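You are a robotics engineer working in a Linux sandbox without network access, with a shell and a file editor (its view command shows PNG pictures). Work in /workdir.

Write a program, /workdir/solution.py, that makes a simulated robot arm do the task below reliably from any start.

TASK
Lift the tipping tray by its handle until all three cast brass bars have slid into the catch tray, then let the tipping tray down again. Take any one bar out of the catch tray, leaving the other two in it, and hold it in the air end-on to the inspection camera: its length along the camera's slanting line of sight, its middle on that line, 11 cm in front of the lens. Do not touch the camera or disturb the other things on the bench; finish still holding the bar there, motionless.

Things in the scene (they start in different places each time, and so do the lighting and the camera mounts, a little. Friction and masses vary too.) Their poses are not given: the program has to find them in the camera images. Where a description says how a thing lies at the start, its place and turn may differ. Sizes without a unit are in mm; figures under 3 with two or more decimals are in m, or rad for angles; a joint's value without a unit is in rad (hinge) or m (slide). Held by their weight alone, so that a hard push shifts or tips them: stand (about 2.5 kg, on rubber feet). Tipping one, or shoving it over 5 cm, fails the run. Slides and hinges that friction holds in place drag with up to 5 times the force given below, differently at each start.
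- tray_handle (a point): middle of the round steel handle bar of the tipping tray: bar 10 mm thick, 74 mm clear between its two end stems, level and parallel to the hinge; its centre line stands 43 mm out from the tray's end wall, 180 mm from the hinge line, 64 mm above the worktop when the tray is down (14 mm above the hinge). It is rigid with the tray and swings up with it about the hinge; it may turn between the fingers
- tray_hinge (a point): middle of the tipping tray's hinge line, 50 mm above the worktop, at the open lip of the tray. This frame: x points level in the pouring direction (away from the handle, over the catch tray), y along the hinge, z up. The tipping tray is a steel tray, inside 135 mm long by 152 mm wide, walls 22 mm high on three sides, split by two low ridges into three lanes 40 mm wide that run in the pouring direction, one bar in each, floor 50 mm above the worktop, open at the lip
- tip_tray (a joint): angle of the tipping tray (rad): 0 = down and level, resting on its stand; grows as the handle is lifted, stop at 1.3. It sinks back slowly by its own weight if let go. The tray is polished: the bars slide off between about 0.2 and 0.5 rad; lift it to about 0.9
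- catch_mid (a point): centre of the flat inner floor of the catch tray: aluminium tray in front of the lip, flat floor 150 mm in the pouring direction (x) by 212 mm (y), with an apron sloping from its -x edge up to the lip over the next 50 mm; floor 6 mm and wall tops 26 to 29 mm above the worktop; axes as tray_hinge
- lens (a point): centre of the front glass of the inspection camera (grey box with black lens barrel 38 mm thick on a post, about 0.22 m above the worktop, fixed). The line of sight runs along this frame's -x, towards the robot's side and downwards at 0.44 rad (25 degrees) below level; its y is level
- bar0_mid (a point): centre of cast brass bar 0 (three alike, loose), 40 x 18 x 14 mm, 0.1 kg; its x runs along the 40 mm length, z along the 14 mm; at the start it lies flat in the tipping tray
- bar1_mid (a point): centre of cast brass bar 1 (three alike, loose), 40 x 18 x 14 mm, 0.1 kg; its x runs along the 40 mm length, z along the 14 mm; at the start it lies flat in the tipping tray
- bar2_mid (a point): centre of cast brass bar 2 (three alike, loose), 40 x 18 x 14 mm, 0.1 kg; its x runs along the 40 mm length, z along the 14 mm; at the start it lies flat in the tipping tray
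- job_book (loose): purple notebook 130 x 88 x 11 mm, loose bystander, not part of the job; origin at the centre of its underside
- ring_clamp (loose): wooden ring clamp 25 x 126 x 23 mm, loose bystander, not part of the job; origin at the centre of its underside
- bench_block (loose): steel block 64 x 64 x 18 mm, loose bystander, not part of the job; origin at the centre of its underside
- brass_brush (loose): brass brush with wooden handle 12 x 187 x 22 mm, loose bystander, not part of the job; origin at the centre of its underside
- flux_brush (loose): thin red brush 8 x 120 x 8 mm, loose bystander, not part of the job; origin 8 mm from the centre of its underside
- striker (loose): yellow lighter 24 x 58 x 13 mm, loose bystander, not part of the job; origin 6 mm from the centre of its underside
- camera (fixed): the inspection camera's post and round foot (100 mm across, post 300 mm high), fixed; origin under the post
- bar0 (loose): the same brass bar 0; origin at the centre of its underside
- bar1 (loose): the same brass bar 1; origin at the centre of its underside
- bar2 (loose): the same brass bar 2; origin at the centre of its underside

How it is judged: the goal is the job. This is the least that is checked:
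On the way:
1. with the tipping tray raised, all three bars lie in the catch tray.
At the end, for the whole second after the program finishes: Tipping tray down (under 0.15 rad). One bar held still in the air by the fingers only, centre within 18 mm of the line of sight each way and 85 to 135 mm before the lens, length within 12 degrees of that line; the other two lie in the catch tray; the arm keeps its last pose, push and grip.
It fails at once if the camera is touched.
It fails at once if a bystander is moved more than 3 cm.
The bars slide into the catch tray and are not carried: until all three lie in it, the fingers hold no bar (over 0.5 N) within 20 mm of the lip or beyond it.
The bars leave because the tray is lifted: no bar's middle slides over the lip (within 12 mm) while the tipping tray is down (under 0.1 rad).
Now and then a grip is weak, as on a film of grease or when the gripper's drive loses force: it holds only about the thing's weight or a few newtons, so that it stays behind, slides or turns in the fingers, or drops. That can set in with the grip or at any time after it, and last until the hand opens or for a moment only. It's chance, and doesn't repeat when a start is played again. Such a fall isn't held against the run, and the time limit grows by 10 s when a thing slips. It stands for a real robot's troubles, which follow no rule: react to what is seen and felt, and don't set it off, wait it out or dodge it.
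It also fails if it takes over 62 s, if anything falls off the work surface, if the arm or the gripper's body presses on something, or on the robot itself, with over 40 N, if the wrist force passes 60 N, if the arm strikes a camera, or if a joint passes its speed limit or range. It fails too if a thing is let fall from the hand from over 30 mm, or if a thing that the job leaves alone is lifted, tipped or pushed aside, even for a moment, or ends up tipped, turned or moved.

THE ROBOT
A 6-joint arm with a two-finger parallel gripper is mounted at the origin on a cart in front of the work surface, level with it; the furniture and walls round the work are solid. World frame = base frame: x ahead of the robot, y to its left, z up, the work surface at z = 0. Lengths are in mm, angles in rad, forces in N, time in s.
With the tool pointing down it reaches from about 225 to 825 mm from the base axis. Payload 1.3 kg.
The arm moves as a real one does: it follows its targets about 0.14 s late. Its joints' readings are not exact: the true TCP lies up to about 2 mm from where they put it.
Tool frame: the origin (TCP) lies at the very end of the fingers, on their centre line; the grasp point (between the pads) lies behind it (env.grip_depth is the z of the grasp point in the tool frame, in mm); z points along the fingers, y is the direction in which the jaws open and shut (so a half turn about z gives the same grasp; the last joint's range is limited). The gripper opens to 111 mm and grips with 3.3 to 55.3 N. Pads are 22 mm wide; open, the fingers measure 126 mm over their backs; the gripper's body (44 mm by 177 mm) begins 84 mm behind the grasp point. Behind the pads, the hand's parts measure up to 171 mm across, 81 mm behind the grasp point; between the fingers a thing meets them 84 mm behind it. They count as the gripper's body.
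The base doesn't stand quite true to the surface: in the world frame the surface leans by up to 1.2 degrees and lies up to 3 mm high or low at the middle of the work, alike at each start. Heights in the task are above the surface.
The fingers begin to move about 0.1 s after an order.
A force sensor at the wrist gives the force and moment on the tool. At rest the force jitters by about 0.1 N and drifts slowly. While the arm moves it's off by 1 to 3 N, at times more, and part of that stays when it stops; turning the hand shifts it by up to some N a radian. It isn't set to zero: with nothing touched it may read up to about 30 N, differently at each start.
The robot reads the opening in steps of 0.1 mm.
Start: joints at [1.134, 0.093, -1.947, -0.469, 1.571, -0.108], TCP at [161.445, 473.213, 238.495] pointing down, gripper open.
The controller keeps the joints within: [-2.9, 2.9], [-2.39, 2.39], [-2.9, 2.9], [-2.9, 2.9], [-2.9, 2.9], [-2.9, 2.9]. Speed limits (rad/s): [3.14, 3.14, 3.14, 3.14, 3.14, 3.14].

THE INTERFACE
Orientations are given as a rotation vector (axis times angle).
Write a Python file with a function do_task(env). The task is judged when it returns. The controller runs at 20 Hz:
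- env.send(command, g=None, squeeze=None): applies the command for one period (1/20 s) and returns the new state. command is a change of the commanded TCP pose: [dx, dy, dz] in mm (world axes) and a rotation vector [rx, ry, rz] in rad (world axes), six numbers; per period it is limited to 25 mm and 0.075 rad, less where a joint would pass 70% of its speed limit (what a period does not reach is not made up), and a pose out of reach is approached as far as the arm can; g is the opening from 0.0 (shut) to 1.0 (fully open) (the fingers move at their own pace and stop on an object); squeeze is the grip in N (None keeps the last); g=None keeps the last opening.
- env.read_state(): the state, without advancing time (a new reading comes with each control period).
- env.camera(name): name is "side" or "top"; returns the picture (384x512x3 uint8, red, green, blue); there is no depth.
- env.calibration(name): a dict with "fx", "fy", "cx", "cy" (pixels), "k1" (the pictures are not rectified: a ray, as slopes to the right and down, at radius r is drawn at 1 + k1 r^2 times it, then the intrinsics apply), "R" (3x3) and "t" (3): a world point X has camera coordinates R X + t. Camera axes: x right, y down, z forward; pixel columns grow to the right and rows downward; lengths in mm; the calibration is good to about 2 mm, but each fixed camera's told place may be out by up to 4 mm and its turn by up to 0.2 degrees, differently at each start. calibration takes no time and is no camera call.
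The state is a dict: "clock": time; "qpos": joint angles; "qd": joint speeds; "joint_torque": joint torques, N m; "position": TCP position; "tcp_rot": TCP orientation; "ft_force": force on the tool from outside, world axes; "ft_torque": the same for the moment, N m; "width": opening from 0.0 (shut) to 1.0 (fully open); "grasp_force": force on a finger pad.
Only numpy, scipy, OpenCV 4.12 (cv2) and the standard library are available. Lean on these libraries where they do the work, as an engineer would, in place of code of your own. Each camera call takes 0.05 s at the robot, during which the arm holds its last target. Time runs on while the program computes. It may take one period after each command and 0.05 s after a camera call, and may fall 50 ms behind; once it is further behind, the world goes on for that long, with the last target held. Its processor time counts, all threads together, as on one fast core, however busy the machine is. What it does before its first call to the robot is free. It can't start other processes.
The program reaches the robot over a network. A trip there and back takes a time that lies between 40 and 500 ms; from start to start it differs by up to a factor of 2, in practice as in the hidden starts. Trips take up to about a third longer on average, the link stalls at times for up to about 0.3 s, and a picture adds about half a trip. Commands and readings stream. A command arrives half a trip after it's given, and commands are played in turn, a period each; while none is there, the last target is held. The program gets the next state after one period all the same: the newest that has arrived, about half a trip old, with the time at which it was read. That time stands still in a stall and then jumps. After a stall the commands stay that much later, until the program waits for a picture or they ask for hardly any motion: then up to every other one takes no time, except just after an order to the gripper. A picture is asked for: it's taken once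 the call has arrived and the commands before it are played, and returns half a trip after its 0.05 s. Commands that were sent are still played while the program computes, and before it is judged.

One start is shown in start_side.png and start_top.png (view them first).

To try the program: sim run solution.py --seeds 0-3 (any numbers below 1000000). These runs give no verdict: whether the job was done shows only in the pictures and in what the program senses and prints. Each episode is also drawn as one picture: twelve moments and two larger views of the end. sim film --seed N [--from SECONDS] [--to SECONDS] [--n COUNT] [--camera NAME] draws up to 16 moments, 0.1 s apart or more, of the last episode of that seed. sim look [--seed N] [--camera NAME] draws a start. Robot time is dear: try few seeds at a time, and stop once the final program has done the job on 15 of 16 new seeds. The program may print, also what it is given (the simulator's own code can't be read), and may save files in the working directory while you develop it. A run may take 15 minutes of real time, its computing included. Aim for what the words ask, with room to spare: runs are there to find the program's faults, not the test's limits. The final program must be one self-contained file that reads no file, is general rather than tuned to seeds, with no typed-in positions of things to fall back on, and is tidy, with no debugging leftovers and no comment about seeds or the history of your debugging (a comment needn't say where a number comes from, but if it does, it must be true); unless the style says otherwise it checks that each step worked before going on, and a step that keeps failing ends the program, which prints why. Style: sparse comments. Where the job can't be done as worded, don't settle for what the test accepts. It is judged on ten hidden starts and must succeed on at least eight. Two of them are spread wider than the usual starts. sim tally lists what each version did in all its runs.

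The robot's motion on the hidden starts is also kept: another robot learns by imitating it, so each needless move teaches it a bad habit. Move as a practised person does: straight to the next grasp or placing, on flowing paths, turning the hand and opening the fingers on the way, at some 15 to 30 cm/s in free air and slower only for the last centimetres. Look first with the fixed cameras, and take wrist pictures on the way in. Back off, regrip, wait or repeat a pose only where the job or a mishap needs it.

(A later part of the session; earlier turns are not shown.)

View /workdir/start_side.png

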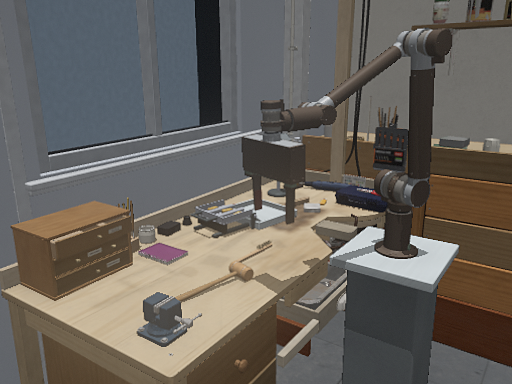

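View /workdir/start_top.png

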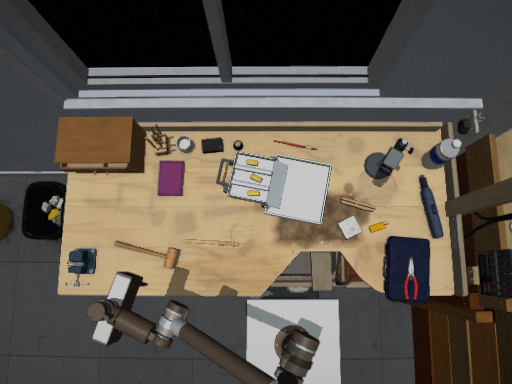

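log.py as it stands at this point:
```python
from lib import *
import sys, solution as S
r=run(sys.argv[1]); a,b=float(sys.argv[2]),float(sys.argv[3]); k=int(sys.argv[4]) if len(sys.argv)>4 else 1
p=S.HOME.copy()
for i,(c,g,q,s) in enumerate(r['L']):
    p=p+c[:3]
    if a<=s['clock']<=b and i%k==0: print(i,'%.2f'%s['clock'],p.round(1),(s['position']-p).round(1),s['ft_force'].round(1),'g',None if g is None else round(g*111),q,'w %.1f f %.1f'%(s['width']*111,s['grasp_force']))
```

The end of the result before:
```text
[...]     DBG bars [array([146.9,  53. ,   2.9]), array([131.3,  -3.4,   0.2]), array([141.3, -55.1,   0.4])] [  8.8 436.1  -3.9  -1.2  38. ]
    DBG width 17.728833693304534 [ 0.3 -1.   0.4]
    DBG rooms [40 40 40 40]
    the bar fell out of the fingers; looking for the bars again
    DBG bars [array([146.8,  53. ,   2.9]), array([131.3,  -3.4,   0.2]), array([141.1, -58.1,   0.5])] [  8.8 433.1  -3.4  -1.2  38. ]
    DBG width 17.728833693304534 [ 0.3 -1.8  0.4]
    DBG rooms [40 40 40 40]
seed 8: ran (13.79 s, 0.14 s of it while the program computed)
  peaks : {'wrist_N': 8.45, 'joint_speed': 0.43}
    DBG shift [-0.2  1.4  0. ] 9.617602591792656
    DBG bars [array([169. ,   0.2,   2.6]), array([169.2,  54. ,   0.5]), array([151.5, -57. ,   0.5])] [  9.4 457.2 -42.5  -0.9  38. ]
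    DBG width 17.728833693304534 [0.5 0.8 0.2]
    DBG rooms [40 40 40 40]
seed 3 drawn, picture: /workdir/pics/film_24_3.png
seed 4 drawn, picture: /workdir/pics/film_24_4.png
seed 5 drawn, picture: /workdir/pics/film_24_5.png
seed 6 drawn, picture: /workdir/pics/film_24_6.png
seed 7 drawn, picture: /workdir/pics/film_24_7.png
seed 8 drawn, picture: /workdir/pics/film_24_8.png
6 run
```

```bash
cd /workdir; python3 log.py 6 9.6 12.3; echo; python3 log.py 7 9.6 12.3; echo;  python3 log.py 3 2.0 4.2;echo; python3 log.py 3 6.5 8; sim tally
```

```text
180 9.61 [405.2 -27.6  10.4] [ 1.2 -0.2  1.2] [-3.6  4.4  1. ] g 0 35.0 w 38.0 f 0.0
181 9.66 [405.2 -27.6  10.4] [ 0.9 -0.2  0.9] [-3.6  4.7  0.4] g 0 35.0 w 34.5 f 0.0
182 9.70 [405.2 -27.6  10.4] [ 0.7 -0.2  0.7] [-3.7  4.6  0.5] g 0 35.0 w 29.3 f 0.0
183 9.76 [405.2 -27.6  10.4] [ 0.5 -0.2  0.5] [-3.9  4.6  1. ] g 0 35.0 w 20.7 f 0.0
184 9.80 [405.2 -27.6  10.4] [ 0.4 -0.5  0.4] [-4.   4.4  1.4] g 0 35.0 w 17.7 f 35.0
185 9.81 [405.2 -27.6  10.4] [ 0.4 -0.5  0.4] [-4.2  4.7  1.5] g 0 35.0 w 17.7 f 35.0
186 9.90 [405.2 -27.6  11.4] [ 0.4 -0.5 -0.5] [-4.6  4.8  2. ] g 0 35.0 w 17.7 f 35.0
187 9.96 [405.2 -27.6  13.3] [ 0.4 -0.5 -2.5] [-5.   4.6  2.1] g 0 35.0 w 17.7 f 35.0
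188 10.00 [405.3 -27.7  16.9] [ 0.4 -0.4 -6.1] [-4.4  4.6  1.9] g 0 35.0 w 17.8 f 19.7
189 10.06 [405.4 -27.8  22. ] [  0.2  -0.1 -11.3] [-4.2  4.5  0.8] g 0 35.0 w 18.0 f 3.7
190 10.11 [405.7 -28.1  28.5] [ -0.6   0.5 -18. ] [-3.4  5.   1. ] g 0 35.0 w 18.0 f 2.9
191 10.15 [406.2 -28.7  36.4] [ -2.7   1.5 -25.8] [-3.7  4.6  0.2] g 0 35.0 w 18.0 f 2.8
192 10.20 [407.1 -29.7  45.7] [ -4.5   2.8 -32.7] [-3.6  4.2 -0.3] g 0 35.0 w 18.0 f 2.8
193 10.26 [408.5 -31.2  56.4] [ -6.9   5.2 -38.3] [-3.5  4.7  0. ] g 0 35.0 w 18.0 f 2.8
194 10.30 [410.7 -33.6  68.2] [ -9.8   8.2 -45.9] [-4.3  4.3 -0.5] g 0 35.0 w 13.1 f 0.0
195 10.35 [412.1 -35.2  74.2] [-10.7   9.4 -44.6] [-4.8  5.6 -1.1] g 0 35.0 w 4.5 f 0.0
196 10.41 [412.1 -35.2  75. ] [ -9.2   8.2 -35.1] [-5.9  4.7 -1. ] g 38 35.0 w 1.4 f 0.0
197 10.45 [412.2 -35.2  77. ] [ -7.9   6.9 -28.8] [-4.1  5.7 -0.1] g 38 35.0 w 0.6 f 0.0
198 10.48 [412.2 -34.9  80.6] [ -6.6   5.7 -25.9] [-4.2  6.6  0.9] g 38 35.0 w 0.5 f 0.0
199 10.48 [412.4 -34.2  85.5] [ -6.8   5.  -30.8] [-4.2  6.6  0.9] g 38 35.0 w 0.5 f 0.0
200 10.48 [412.7 -32.8  91.7] [ -7.1   3.6 -37.1] [-4.2  6.6  0.9] g 38 35.0 w 0.5 f 0.0
201 10.66 [413.4 -30.1  99. ] [ -5.   -0.7 -27.1] [-4.4  4.1  0.8] g 38 35.0 w 12.6 f 0.0
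202 10.71 [414.5 -25.8 107.1] [ -5.2  -5.7 -31.9] [-2.8  3.3  0.2] g 38 35.0 w 20.3 f 0.0
203 10.75 [416.  -19.4 115.5] [ -6.7 -12.6 -37.6] [-4.4  3.3 -0.6] g 38 35.0 w 26.8 f 0.0
204 10.80 [418.1 -10.9 123.8] [ -8.5 -21.2 -41.3] [-3.8  4.3 -1. ] g 38 35.0 w 33.7 f 0.0
205 10.85 [420.7  -0.3 131.5] [-10.7 -31.6 -43.4] [-3.4  4.1  0.6] g 38 35.0 w 36.5 f 0.0
206 10.90 [423.6  11.3 138.1] [-13.2 -43.9 -43.2] [-3.8  2.7  1.8] g 38 35.0 w 37.4 f 0.0
207 10.96 [426.5  23.4 143.7] [-14.7 -51.4 -39.9] [-4.5  3.6  1.4] g 38 35.0 w 37.9 f 0.0
208 11.01 [429.6  35.8 148.3] [-15.8 -57.3 -36.6] [-4.4  5.2  1.2] g 38 35.0 w 37.9 f 0.0
209 11.05 [432.7  48.3 152.3] [-17.  -63.3 -33.9] [-5.4  4.7  1.1] g 38 35.0 w 38.0 f 0.0
210 11.10 [435.5  60.  155.4] [-17.1 -65.4 -29.5] [-5.3  4.6  1.4] g 38 35.0 w 38.0 f 0.0
211 11.15 [438.2  71.  157.9] [-16.9 -65.9 -25.4] [-1.5  5.2  1.4] g 38 35.0 w 38.0 f 0.0
212 11.20 [440.8  81.6 160. ] [-16.6 -65.2 -21.7] [-1.7  4.2  0.8] g 38 35.0 w 38.0 f 0.0
213 11.26 [443.4  92.  161.9] [-15.6 -61.6 -17.9] [-3.7  3.9 -0.2] g 38 35.0 w 38.0 f 0.0
214 11.31 [445.9 102.4 163.5] [-15.1 -59.1 -15.5] [-2.5  4.5  0.2] g 38 35.0 w 38.0 f 0.0
215 11.36 [448.5 112.8 164.9] [-15.1 -56.4 -13.4] [-3.6  5.9 -0. ] g 38 35.0 w 38.0 f 0.0
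216 11.40 [451.1 123.3 166.1] [-15.5 -58.  -11.1] [-3.8  5.9  0.9] g 38 35.0 w 38.0 f 0.0
217 11.46 [453.8 134.3 167.3] [-14.6 -55.3  -7.8] [-3.9  6.2  3.3] g 38 35.0 w 38.0 f 0.0
218 11.50 [456.6 145.8 168.3] [-15.5 -57.1  -6.8] [-2.6  5.6  1.8] g 38 35.0 w 38.0 f 0.0
219 11.55 [459.7 158.3 169.2] [-16.4 -58.5  -5.9] [-2.7  5.8  1.9] g 38 35.0 w 38.0 f 0.0
220 11.60 [462.9 171.3 169.9] [-17.2 -60.5  -5.1] [-2.9  4.9  1.4] g 38 35.0 w 38.0 f 0.0
221 11.66 [465.7 183.  170.5] [-17.1 -59.7  -4. ] [-1.4  4.2  0.4] g 38 35.0 w 38.0 f 0.0
222 11.70 [468.3 193.4 170.9] [-17.4 -61.1  -3.4] [-0.2  5.6  0.6] g 38 35.0 w 38.0 f 0.0
223 11.76 [470.5 202.3 171.1] [-16.1 -57.2  -2.4] [-0.7  6.9  1.8] g 38 35.0 w 38.0 f 0.0
224 11.80 [472.4 209.9 171.3] [-15.3 -55.4  -1.8] [-1.6  6.   1.8] g 38 35.0 w 38.0 f 0.0
225 11.85 [473.9 216.2 171.4] [-13.7 -49.6  -1.1] [-0.2  5.7  1.8] g 38 35.0 w 38.0 f 0.0
226 11.90 [475.1 221.  171.4] [-12.4 -42.2  -0.5] [-3.   5.7  1.9] g 38 35.0 w 38.0 f 0.0
227 11.95 [475.9 224.4 171.5] [-11.2 -33.8  -0.1] [-2.8  5.8  0.4] g 38 35.0 w 38.0 f 0.0
228 12.00 [476.3 225.9 171.5] [ -9.5 -26.1   0.2] [-3.3  6.   1.1] g 38 35.0 w 38.0 f 0.0
229 12.05 [476.6 227.2 171.5] [ -7.8 -19.9   0.3] [-3.2  6.4  0.7] g 38 35.0 w 38.0 f 0.0
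230 12.10 [476.6 227.2 171.5] [ -6.1 -13.    0.4] [-3.   7.1  1.2] g 38 35.0 w 38.0 f 0.0
231 12.15 [476.6 227.2 171.5] [-4.4 -8.   0.5] [-2.1  7.5  1. ] g 38 35.0 w 38.0 f 0.0

182 9.63 [436.1  -3.9  10.2] [ 0.7 -0.6  0.7] [-0.3 -8.6  0.6] g 0 35.0 w 28.2 f 0.0
183 9.68 [436.1  -3.9  10.2] [ 0.5 -0.6  0.5] [-0.1 -9.   0.7] g 0 35.0 w 22.0 f 0.0
184 9.73 [436.1  -3.9  10.2] [ 0.3 -1.   0.4] [-0.5 -9.1  0.4] g 0 35.0 w 17.7 f 34.8
185 9.78 [436.1  -3.9  10.2] [ 0.3 -1.   0.4] [-0.7 -8.9  1. ] g 0 35.0 w 17.7 f 34.8
186 9.83 [436.1  -3.9  11.1] [ 0.4 -1.  -0.6] [-1.  -9.1  1.4] g 0 35.0 w 17.7 f 34.8
187 9.88 [436.1  -3.9  13.1] [ 0.4 -1.  -2.6] [-0.8 -9.4  1.8] g 0 35.0 w 17.7 f 34.8
188 9.93 [436.1  -4.   16.7] [ 0.4 -0.8 -6.2] [-0.4 -9.6  1.1] g 0 35.0 w 18.0 f 8.0
189 9.98 [436.1  -4.4  21.8] [  0.3  -0.5 -11.3] [ 0.4 -9.3  1. ] g 0 35.0 w 18.0 f 6.1
190 10.03 [436.2  -5.1  28.3] [ -0.6   0.5 -17.9] [ 1.  -8.5 -0.1] g 0 35.0 w 18.0 f 5.9
191 10.07 [436.4  -6.6  36.2] [ -3.    2.3 -24.9] [-1.5 -8.9 -2.4] g 0 35.0 w 18.0 f 5.9
192 10.13 [436.6  -8.9  45.4] [ -3.6   5.1 -29.3] [ 0.8 -8.8 -1.4] g 0 35.0 w 17.8 f 5.9
193 10.18 [437.  -12.6  55.7] [ -5.    9.3 -35.4] [-0.  -9.4 -1.4] g 0 35.0 w 17.1 f 5.3
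194 10.22 [437.6 -18.   66.8] [ -6.5  15.1 -40.5] [-0.5 -7.3 -1.7] g 0 35.0 w 6.1 f 0.0
195 10.28 [438.  -21.7  72.6] [ -6.3  18.5 -36.6] [-0.2 -7.7 -0.3] g 0 35.0 w 1.7 f 0.0
196 10.33 [438.  -21.7  73.4] [ -5.5  16.8 -27.9] [-1.  -9.2 -1.5] g 38 35.0 w 0.6 f 0.0
197 10.38 [438.  -21.6  75.5] [ -4.5  15.2 -22. ] [-1.9 -9.1  0.8] g 38 35.0 w 0.5 f 0.0
198 10.43 [438.1 -21.4  79.1] [ -3.4   9.6 -17. ] [ 0.6 -9.5  1.7] g 38 35.0 w 0.5 f 0.0
199 10.48 [438.3 -20.7  84.1] [ -4.1   4.3 -18. ] [ -0.1 -10.5   0.5] g 38 35.0 w 3.9 f 0.0
200 10.53 [438.8 -19.3  90.4] [ -4.9   1.8 -21.9] [ -0.4 -10.2   0.2] g 38 35.0 w 9.2 f 0.0
201 10.58 [439.6 -16.6  97.8] [ -5.8  -4.3 -24.8] [ -0.4 -10.9   1.1] g 38 35.0 w 17.6 f 0.0
202 10.63 [440.9 -12.3 106. ] [ -6.2  -6.2 -28.2] [-1.7 -9.3  1.4] g 38 35.0 w 25.4 f 0.0
203 10.68 [442.8  -5.9 114.6] [ -7.8 -11.5 -31.2] [-1.8 -8.8  0.6] g 38 35.0 w 32.8 f 0.0
204 10.73 [445.4   2.6 123. ] [-10.1 -21.3 -33.1] [-1.1 -9.6 -0.1] g 38 35.0 w 36.2 f 0.0
205 10.78 [448.7  13.1 130.8] [-11.9 -28.6 -33.5] [ -1.  -10.    0.1] g 38 35.0 w 37.4 f 0.0
206 10.83 [452.2  24.6 137.5] [-13.5 -34.5 -32.2] [-0.4 -9.   2. ] g 38 35.0 w 37.8 f 0.0
207 10.88 [455.8  36.6 143.1] [-14.6 -39.7 -29.7] [-1.3 -8.8  0.7] g 38 35.0 w 37.9 f 0.0
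208 10.93 [459.6  48.9 147.8] [-15.2 -43.  -26.6] [ 0.2 -8.6 -0.8] g 38 35.0 w 38.0 f 0.0
209 10.98 [463.1  60.6 151.6] [-15.3 -44.6 -23.3] [ 1.6 -8.5 -0.3] g 38 35.0 w 38.0 f 0.0
210 11.03 [466.4  71.4 154.5] [-15.  -44.2 -20.1] [ 2.  -8.8  0.7] g 38 35.0 w 38.0 f 0.0
211 11.08 [469.5  81.5 157. ] [-14.5 -42.9 -17.3] [ 0.6 -8.6 -1.3] g 38 35.0 w 38.0 f 0.0
212 11.13 [472.5  91.3 159.1] [-14.  -40.8 -15.1] [-0.5 -8.3 -1.7] g 38 35.0 w 38.0 f 0.0
213 11.18 [475.5 100.9 160.9] [-14.4 -40.4 -13.4] [-0.9 -7.9  0.1] g 38 35.0 w 38.0 f 0.0
214 11.23 [478.4 110.4 162.4] [-13.3 -36.   -9.5] [-1.7 -9.   1.1] g 38 35.0 w 38.0 f 0.0
215 11.28 [481.2 119.9 163.8] [-13.3 -36.7  -7.7] [ 0.2 -9.6  2.4] g 38 35.0 w 38.0 f 0.0
216 11.33 [484.2 129.5 165.1] [-13.1 -33.7  -6.2] [  1.1 -10.    1.1] g 38 35.0 w 38.0 f 0.0
217 11.37 [487.2 139.2 166.2] [-14.5 -36.5  -6.1] [-0.3 -7.8 -1.3] g 38 35.0 w 38.0 f 0.0
218 11.37 [490.2 149.4 167.2] [-17.6 -46.6  -7.1] [-0.3 -7.8 -1.3] g 38 35.0 w 38.0 f 0.0
219 11.37 [493.5 160.  168.1] [-20.8 -57.3  -8. ] [-0.3 -7.8 -1.3] g 38 35.0 w 38.0 f 0.0
220 11.37 [497.  171.5 168.9] [-24.3 -68.7  -8.9] [-0.3 -7.8 -1.3] g 38 35.0 w 38.0 f 0.0
221 11.37 [500.8 184.  169.7] [-28.1 -81.3  -9.6] [-0.3 -7.8 -1.3] g 38 35.0 w 38.0 f 0.0
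222 11.63 [504.4 195.8 170.2] [-21.5 -55.3  -4.6] [ 0.8 -8.8  0.7] g 38 35.0 w 38.0 f 0.0
223 11.68 [507.6 206.1 170.6] [-24.1 -65.2  -4.9] [ 1.  -9.3  0.2] g 38 35.0 w 38.0 f 0.0
224 11.73 [510.3 215.1 170.8] [-25.4 -74.5  -5. ] [ -0.1 -10.4   0.3] g 38 35.0 w 38.0 f 0.0
225 11.78 [512.6 222.7 171. ] [-25.2 -82.3  -4.9] [ -0.2 -10.   -1.4] g 38 35.0 w 38.0 f 0.0
226 11.83 [514.5 228.9 171.1] [-22.7 -84.1  -4.1] [  1.9 -13.8  -1.3] g 38 35.0 w 38.0 f 0.0
227 11.88 [516.  233.7 171.1] [-21.6 -76.7  -3.3] [-1.2 -7.1 -0.4] g 38 35.0 w 38.0 f 0.0
228 11.93 [517.1 237.2 171.2] [-20.1 -69.8  -2.7] [ 2.5 -9.7  0.7] g 38 35.0 w 38.0 f 0.0
229 11.93 [517.5 238.7 171.2] [-20.5 -71.2  -2.7] [ 2.5 -9.7  0.7] g 38 35.0 w 38.0 f 0.0
230 12.03 [517.9 240.  171.2] [-14.1 -46.3  -1.4] [ 0.8 -7.9 -1. ] g 38 35.0 w 38.0 f 0.0
231 12.07 [517.9 240.  171.2] [-12.  -37.1  -1.1] [ 1.8 -8.  -1.1] g 38 35.0 w 38.0 f 0.0
232 12.12 [517.9 240.  171.2] [-10.  -26.4  -0.9] [ 2.1 -8.1  1.2] g 38 35.0 w 38.0 f 0.0
233 12.18 [517.9 240.  171.2] [ -7.8 -17.   -0.8] [ 1.2 -7.8 -0.1] g 38 35.0 w 38.0 f 0.0
234 12.23 [517.9 240.  171.2] [ -5.5 -11.7  -0.7] [ 2.4 -8.3  0.3] g 38 35.0 w 38.0 f 0.0
235 12.28 [517.9 240.  171.2] [-4.1 -6.6 -0.5] [ 2.  -7.9 -0.1] g 38 35.0 w 38.0 f 0.0

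34 2.02 [430.5 385.3  65.3] [-2.1 -6.8 23.6] [ 5.4 -2.5  0.2] g 42 None w 41.9 f 0.0
35 2.06 [431.1 385.2  61.4] [-1.6 -5.1 21.8] [ 2.5 -0.9 -0.5] g 42 None w 41.9 f 0.0
36 2.11 [431.5 385.   57.4] [-0.9 -3.4 20.1] [ 1.8 -0.3 -0.3] g 42 None w 41.9 f 0.0
37 2.16 [431.7 384.9  53.5] [ 1.1 -3.4 19.5] [ 3.  -1.3 -0.5] g 42 None w 41.9 f 0.0
38 2.21 [431.9 384.9  49.9] [ 2.6 -3.1 19. ] [ 3.5 -1.1 -0.5] g 42 None w 41.9 f 0.0
39 2.27 [431.9 384.9  47.9] [ 3.6 -2.3 16.3] [ 4.7 -1.  -0.1] g 42 None w 41.9 f 0.0
40 2.32 [431.9 384.9  46.9] [ 3.6 -1.9 13. ] [ 4.3 -1.6 -0.6] g 42 None w 41.9 f 0.0
41 2.36 [431.9 384.9  46.9] [ 3.1 -1.8  9.3] [ 4.  -0.6 -1.1] g 42 None w 41.9 f 0.0
42 2.41 [431.9 384.9  46.9] [ 2.4 -1.7  5.4] [ 3.3 -1.8  0.4] g 42 None w 41.9 f 0.0
43 2.47 [431.9 384.9  46.9] [ 1.9 -1.5  2.7] [ 3.3 -1.1 -0.8] g 42 None w 41.9 f 0.0
44 2.52 [431.9 384.9  46.9] [ 2.  -1.6  1.6] [ 3.2 -1.5 -0.6] g 0 8 w 41.9 f 0.0
45 2.56 [431.9 384.9  46.9] [ 1.9 -1.4  1.1] [ 3.4 -1.2 -0.3] g 0 8 w 41.9 f 0.0
46 2.62 [431.9 384.9  46.9] [ 1.5 -0.9  0.8] [ 3.5 -0.9 -0.7] g 0 8 w 41.9 f 0.0
47 2.67 [431.9 384.9  46.9] [ 1.1 -0.6  0.6] [ 3.4 -0.8 -1.3] g 0 8 w 40.2 f 0.0
48 2.72 [431.9 384.9  46.9] [ 0.7 -0.2  0.5] [ 3.3 -1.  -0.8] g 0 8 w 34.5 f 0.0
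49 2.77 [431.9 384.9  46.9] [0.3 0.1 0.4] [ 3.3 -1.5 -0.7] g 0 8 w 27.3 f 0.0
50 2.81 [431.9 384.9  46.9] [-0.   0.4  0.3] [ 3.7 -1.4 -0.5] g 0 8 w 21.0 f 0.0
51 2.87 [431.9 384.9  46.9] [-0.7  3.1  0.8] [ 6.6  3.7 -3. ] g 0 8 w 11.8 f 2.5
52 2.92 [431.9 384.9  46.9] [-0.9  3.9  1.5] [ 8.1  2.3 -2.8] g 0 8 w 9.6 f 8.0
53 2.97 [431.9 384.9  46.9] [-1.4  3.8  0.8] [ 8.4  2.2 -4.2] g 0 8 w 9.6 f 8.0
54 3.02 [431.8 388.7  46.9] [-1.5  0.   0.7] [ 5.5  2.  -3.2] g 0 22 w 9.6 f 8.0
55 3.07 [431.8 388.6  48. ] [-1.5  0.1 -0.4] [ 6.3  1.8 -2.7] g 0 22 w 9.4 f 22.0
56 3.12 [431.8 388.4  49.8] [-1.5  0.2 -2.2] [ 7.2  1.5 -2.8] g 0 22 w 9.4 f 22.0
57 3.17 [431.8 388.1  53.2] [-1.5  0.5 -5.9] [ 7.8  1.5 -1.8] g 0 22 w 9.4 f 22.0
58 3.21 [431.8 387.4  58.1] [ -1.5   1.2 -10.8] [ 7.2  1.1 -0.8] g 0 22 w 9.4 f 22.0
59 3.27 [431.9 386.5  64.1] [ -1.6   2.1 -16.7] [7.1 1.6 0.3] g 0 22 w 9.4 f 22.0
60 3.31 [431.9 385.4  70. ] [ -1.8   3.2 -22.6] [ 9.3  3.6 -2.9] g 0 22 w 9.4 f 22.0
61 3.36 [431.9 384.   75.9] [ -3.1   3.9 -27.6] [ 8.1  2.5 -4.8] g 0 22 w 9.4 f 22.0
62 3.42 [432.  382.5  81.8] [ -4.7   4.4 -30. ] [ 7.4  2.4 -4.6] g 0 22 w 9.4 f 22.0
63 3.47 [432.1 380.7  87.6] [ -5.3   5.4 -31.2] [ 7.3  2.2 -4.9] g 0 22 w 9.4 f 22.0
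64 3.52 [432.1 378.8  93.4] [ -5.4   6.5 -31.4] [ 7.4  2.5 -4.2] g 0 22 w 9.4 f 22.0
65 3.57 [432.2 376.6  99. ] [ -5.3   7.7 -31.1] [ 6.6  2.9 -3.5] g 0 22 w 9.4 f 22.0
66 3.62 [432.3 374.3 104.6] [ -5.3   8.8 -30.8] [ 7.9  2.4 -4.6] g 0 22 w 9.4 f 22.0
67 3.66 [432.3 371.8 110.2] [ -5.3  10.1 -31.3] [ 8.1  2.3 -3.8] g 0 22 w 9.4 f 22.0
68 3.72 [432.4 369.1 115.6] [ -5.2  11.  -29.9] [ 8.4  2.6 -3.4] g 0 22 w 9.4 f 22.0
69 3.77 [432.5 366.2 120.9] [ -5.2  12.  -29.3] [ 8.9  3.3 -2.7] g 0 22 w 9.4 f 22.0
70 3.82 [432.6 363.2 126.2] [ -5.1  13.1 -28.7] [10.   3.5 -3. ] g 0 22 w 9.4 f 22.0
71 3.87 [432.7 360.  131.3] [ -5.1  14.2 -28.1] [ 8.   3.9 -3.5] g 0 22 w 9.4 f 22.0
72 3.91 [432.8 356.6 136.3] [ -5.   15.6 -28.4] [ 8.8  4.2 -2.6] g 0 22 w 9.4 f 22.0
73 3.97 [432.9 353.  141.2] [ -4.9  16.2 -26.8] [ 8.5  3.2 -1.9] g 0 22 w 9.4 f 22.0
74 4.02 [433.1 349.3 146. ] [ -4.9  17.2 -26. ] [ 9.6  2.3 -2.4] g 0 22 w 9.4 f 22.0
75 4.06 [433.2 345.4 150.7] [ -4.8  18.7 -26.1] [ 8.7  1.7 -1.1] g 0 22 w 9.4 f 22.0
76 4.11 [433.3 341.3 155.2] [ -4.8  19.7 -25.3] [ 8.3  2.7 -1.3] g 0 22 w 9.4 f 22.0
77 4.17 [433.5 337.1 159.6] [ -4.7  20.  -23.6] [ 7.6  2.8 -1.6] g 0 22 w 9.4 f 22.0

117 6.51 [431.8 388.1  53.2] [-1.1 -3.   6.6] [-2.2  0.5 -0.6] g 0 10 w 9.6 f 10.0
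118 6.56 [431.8 388.1  53.2] [-1.2 -2.8  4.7] [-2.2  1.  -0.8] g 36 10 w 9.6 f 10.0
119 6.60 [431.8 388.1  53.2] [-1.2 -2.6  3.8] [-2.1  1.  -0.2] g 36 10 w 9.6 f 10.0
120 6.66 [431.8 388.1  53.2] [-1.2 -2.5  3.1] [-2.3  1.4 -0.8] g 36 10 w 9.6 f 10.0
121 6.71 [431.8 388.1  53.2] [ 0.5 -3.2  3.3] [ 1.5  2.  -2.5] g 36 10 w 11.5 f 0.9
122 6.75 [431.8 388.1  53.2] [ 3.6 -5.   4.6] [ 4.3 -0.1  0.2] g 36 10 w 16.1 f 0.2
123 6.81 [431.8 388.1  54.3] [ 6.  -7.5  3.2] [ 3.9 -0.8 -0.1] g 38 10 w 24.3 f 0.0
124 6.86 [431.8 388.   56.2] [ 6.5 -9.1 -0.1] [ 3.2 -0.8 -1.4] g 38 10 w 31.3 f 0.0
125 6.91 [431.9 387.8  59.9] [ 6.8 -9.2 -4.4] [ 3.9 -1.5 -0.5] g 38 10 w 34.4 f 0.0
126 6.95 [432.  387.1  65.1] [ 6.4 -8.2 -9.7] [ 3.8 -1.4 -1.2] g 38 10 w 36.0 f 0.0
127 7.01 [432.2 385.6  71.6] [  3.6  -3.4 -16.1] [ 4.7 -1.3 -0.4] g 38 10 w 37.4 f 0.0
128 7.05 [432.7 382.8  79.3] [  0.3   1.3 -24.3] [ 4.5 -0.6 -0.1] g 38 10 w 37.8 f 0.0
129 7.11 [433.6 378.1  87.8] [ -4.    5.4 -32.6] [ 4.  -1.3 -2.4] g 38 10 w 37.9 f 0.0
130 7.15 [434.8 371.2  96.5] [ -6.7  13.  -37.6] [ 4.7 -1.  -3.4] g 38 10 w 38.0 f 0.0
131 7.21 [436.4 361.7 104.7] [ -9.7  24.8 -36.9] [ 3.3  0.6 -1.1] g 38 10 w 38.0 f 0.0
132 7.26 [438.5 350.1 112. ] [-11.3  34.7 -35.6] [ 3.3 -0.3 -1.1] g 38 10 w 38.0 f 0.0
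133 7.31 [440.7 337.6 117.8] [-11.8  42.4 -32.9] [ 2.9 -2.  -2. ] g 38 10 w 38.0 f 0.0
134 7.32 [443.  324.6 122.4] [-13.8  54.6 -35.9] [ 2.7 -1.4 -1.1] g 38 10 w 38.0 f 0.0
135 7.32 [445.3 311.5 126. ] [-16.1  67.7 -39.4] [ 2.7 -1.4 -1.1] g 38 10 w 38.0 f 0.0
136 7.46 [447.4 299.4 128.5] [ -9.2  56.9 -16.7] [ 2.9 -1.3  0.7] g 38 10 w 38.0 f 0.0
137 7.50 [449.3 288.6 130.3] [ -7.8  59.5 -15. ] [ 5.9 -0.8  0.7] g 38 10 w 38.0 f 0.0
138 7.55 [451.  278.6 131.7] [ -7.8  59.1 -14.1] [ 4.4 -1.7 -2.1] g 38 10 w 38.0 f 0.0
139 7.61 [452.7 269.2 132.7] [ -8.8  57.4 -11.8] [ 2.5 -0.9 -0.2] g 38 10 w 38.0 f 0.0
140 7.66 [454.3 260.3 133.4] [-9.5 57.6 -8.9] [ 2.1 -2.2 -0.6] g 38 10 w 38.0 f 0.0
141 7.70 [455.8 251.7 134. ] [-10.3  58.7  -7. ] [ 2.9 -1.8 -0.5] g 38 10 w 38.0 f 0.0
142 7.76 [457.3 243.3 134.4] [-10.1  55.3  -4.9] [ 1.6 -0.8 -0.3] g 38 10 w 38.0 f 0.0
143 7.81 [458.7 235.1 134.7] [-8.8 51.8 -3.6] [ 2.3 -4.8  0.6] g 38 10 w 38.0 f 0.0
144 7.85 [460.1 227.1 134.9] [-8.  50.2 -2.7] [ 2.4 -4.1  0.5] g 38 10 w 38.0 f 0.0
145 7.90 [461.5 219.2 135. ] [-7.2 47.9 -1.9] [ 1.7 -2.3  2.1] g 38 10 w 38.0 f 0.0
146 7.96 [462.9 211.3 135. ] [-6.7 44.9 -1.2] [ 2.4 -1.5  0.6] g 38 10 w 38.0 f 0.0
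version 1, probe.py: 2 runs, on seeds 0-1; peak wrist force 2 N, highest fall 0 mm, largest shift of a thing to be left alone 0 mm
version 2, probe.py: 12 runs, on seeds 0-11; peak wrist force 2 N, highest fall 0 mm, largest shift of a thing to be left alone 0 mm
version 3, touch.py: 1 runs, on seeds 0; peak wrist force 21 N, highest fall 0 mm, largest shift of a thing to be left alone 0 mm
version 4, dev.py: 3 runs, on seeds 0-2; peak wrist force 23 N, highest fall 19 mm, largest shift of a thing to be left alone 0 mm
version 5, dev.py: 6 runs, on seeds 3-8; peak wrist force 9 N, highest fall 18 mm, largest shift of a thing to be left alone 0 mm
The program as it stands hasn't run.
```

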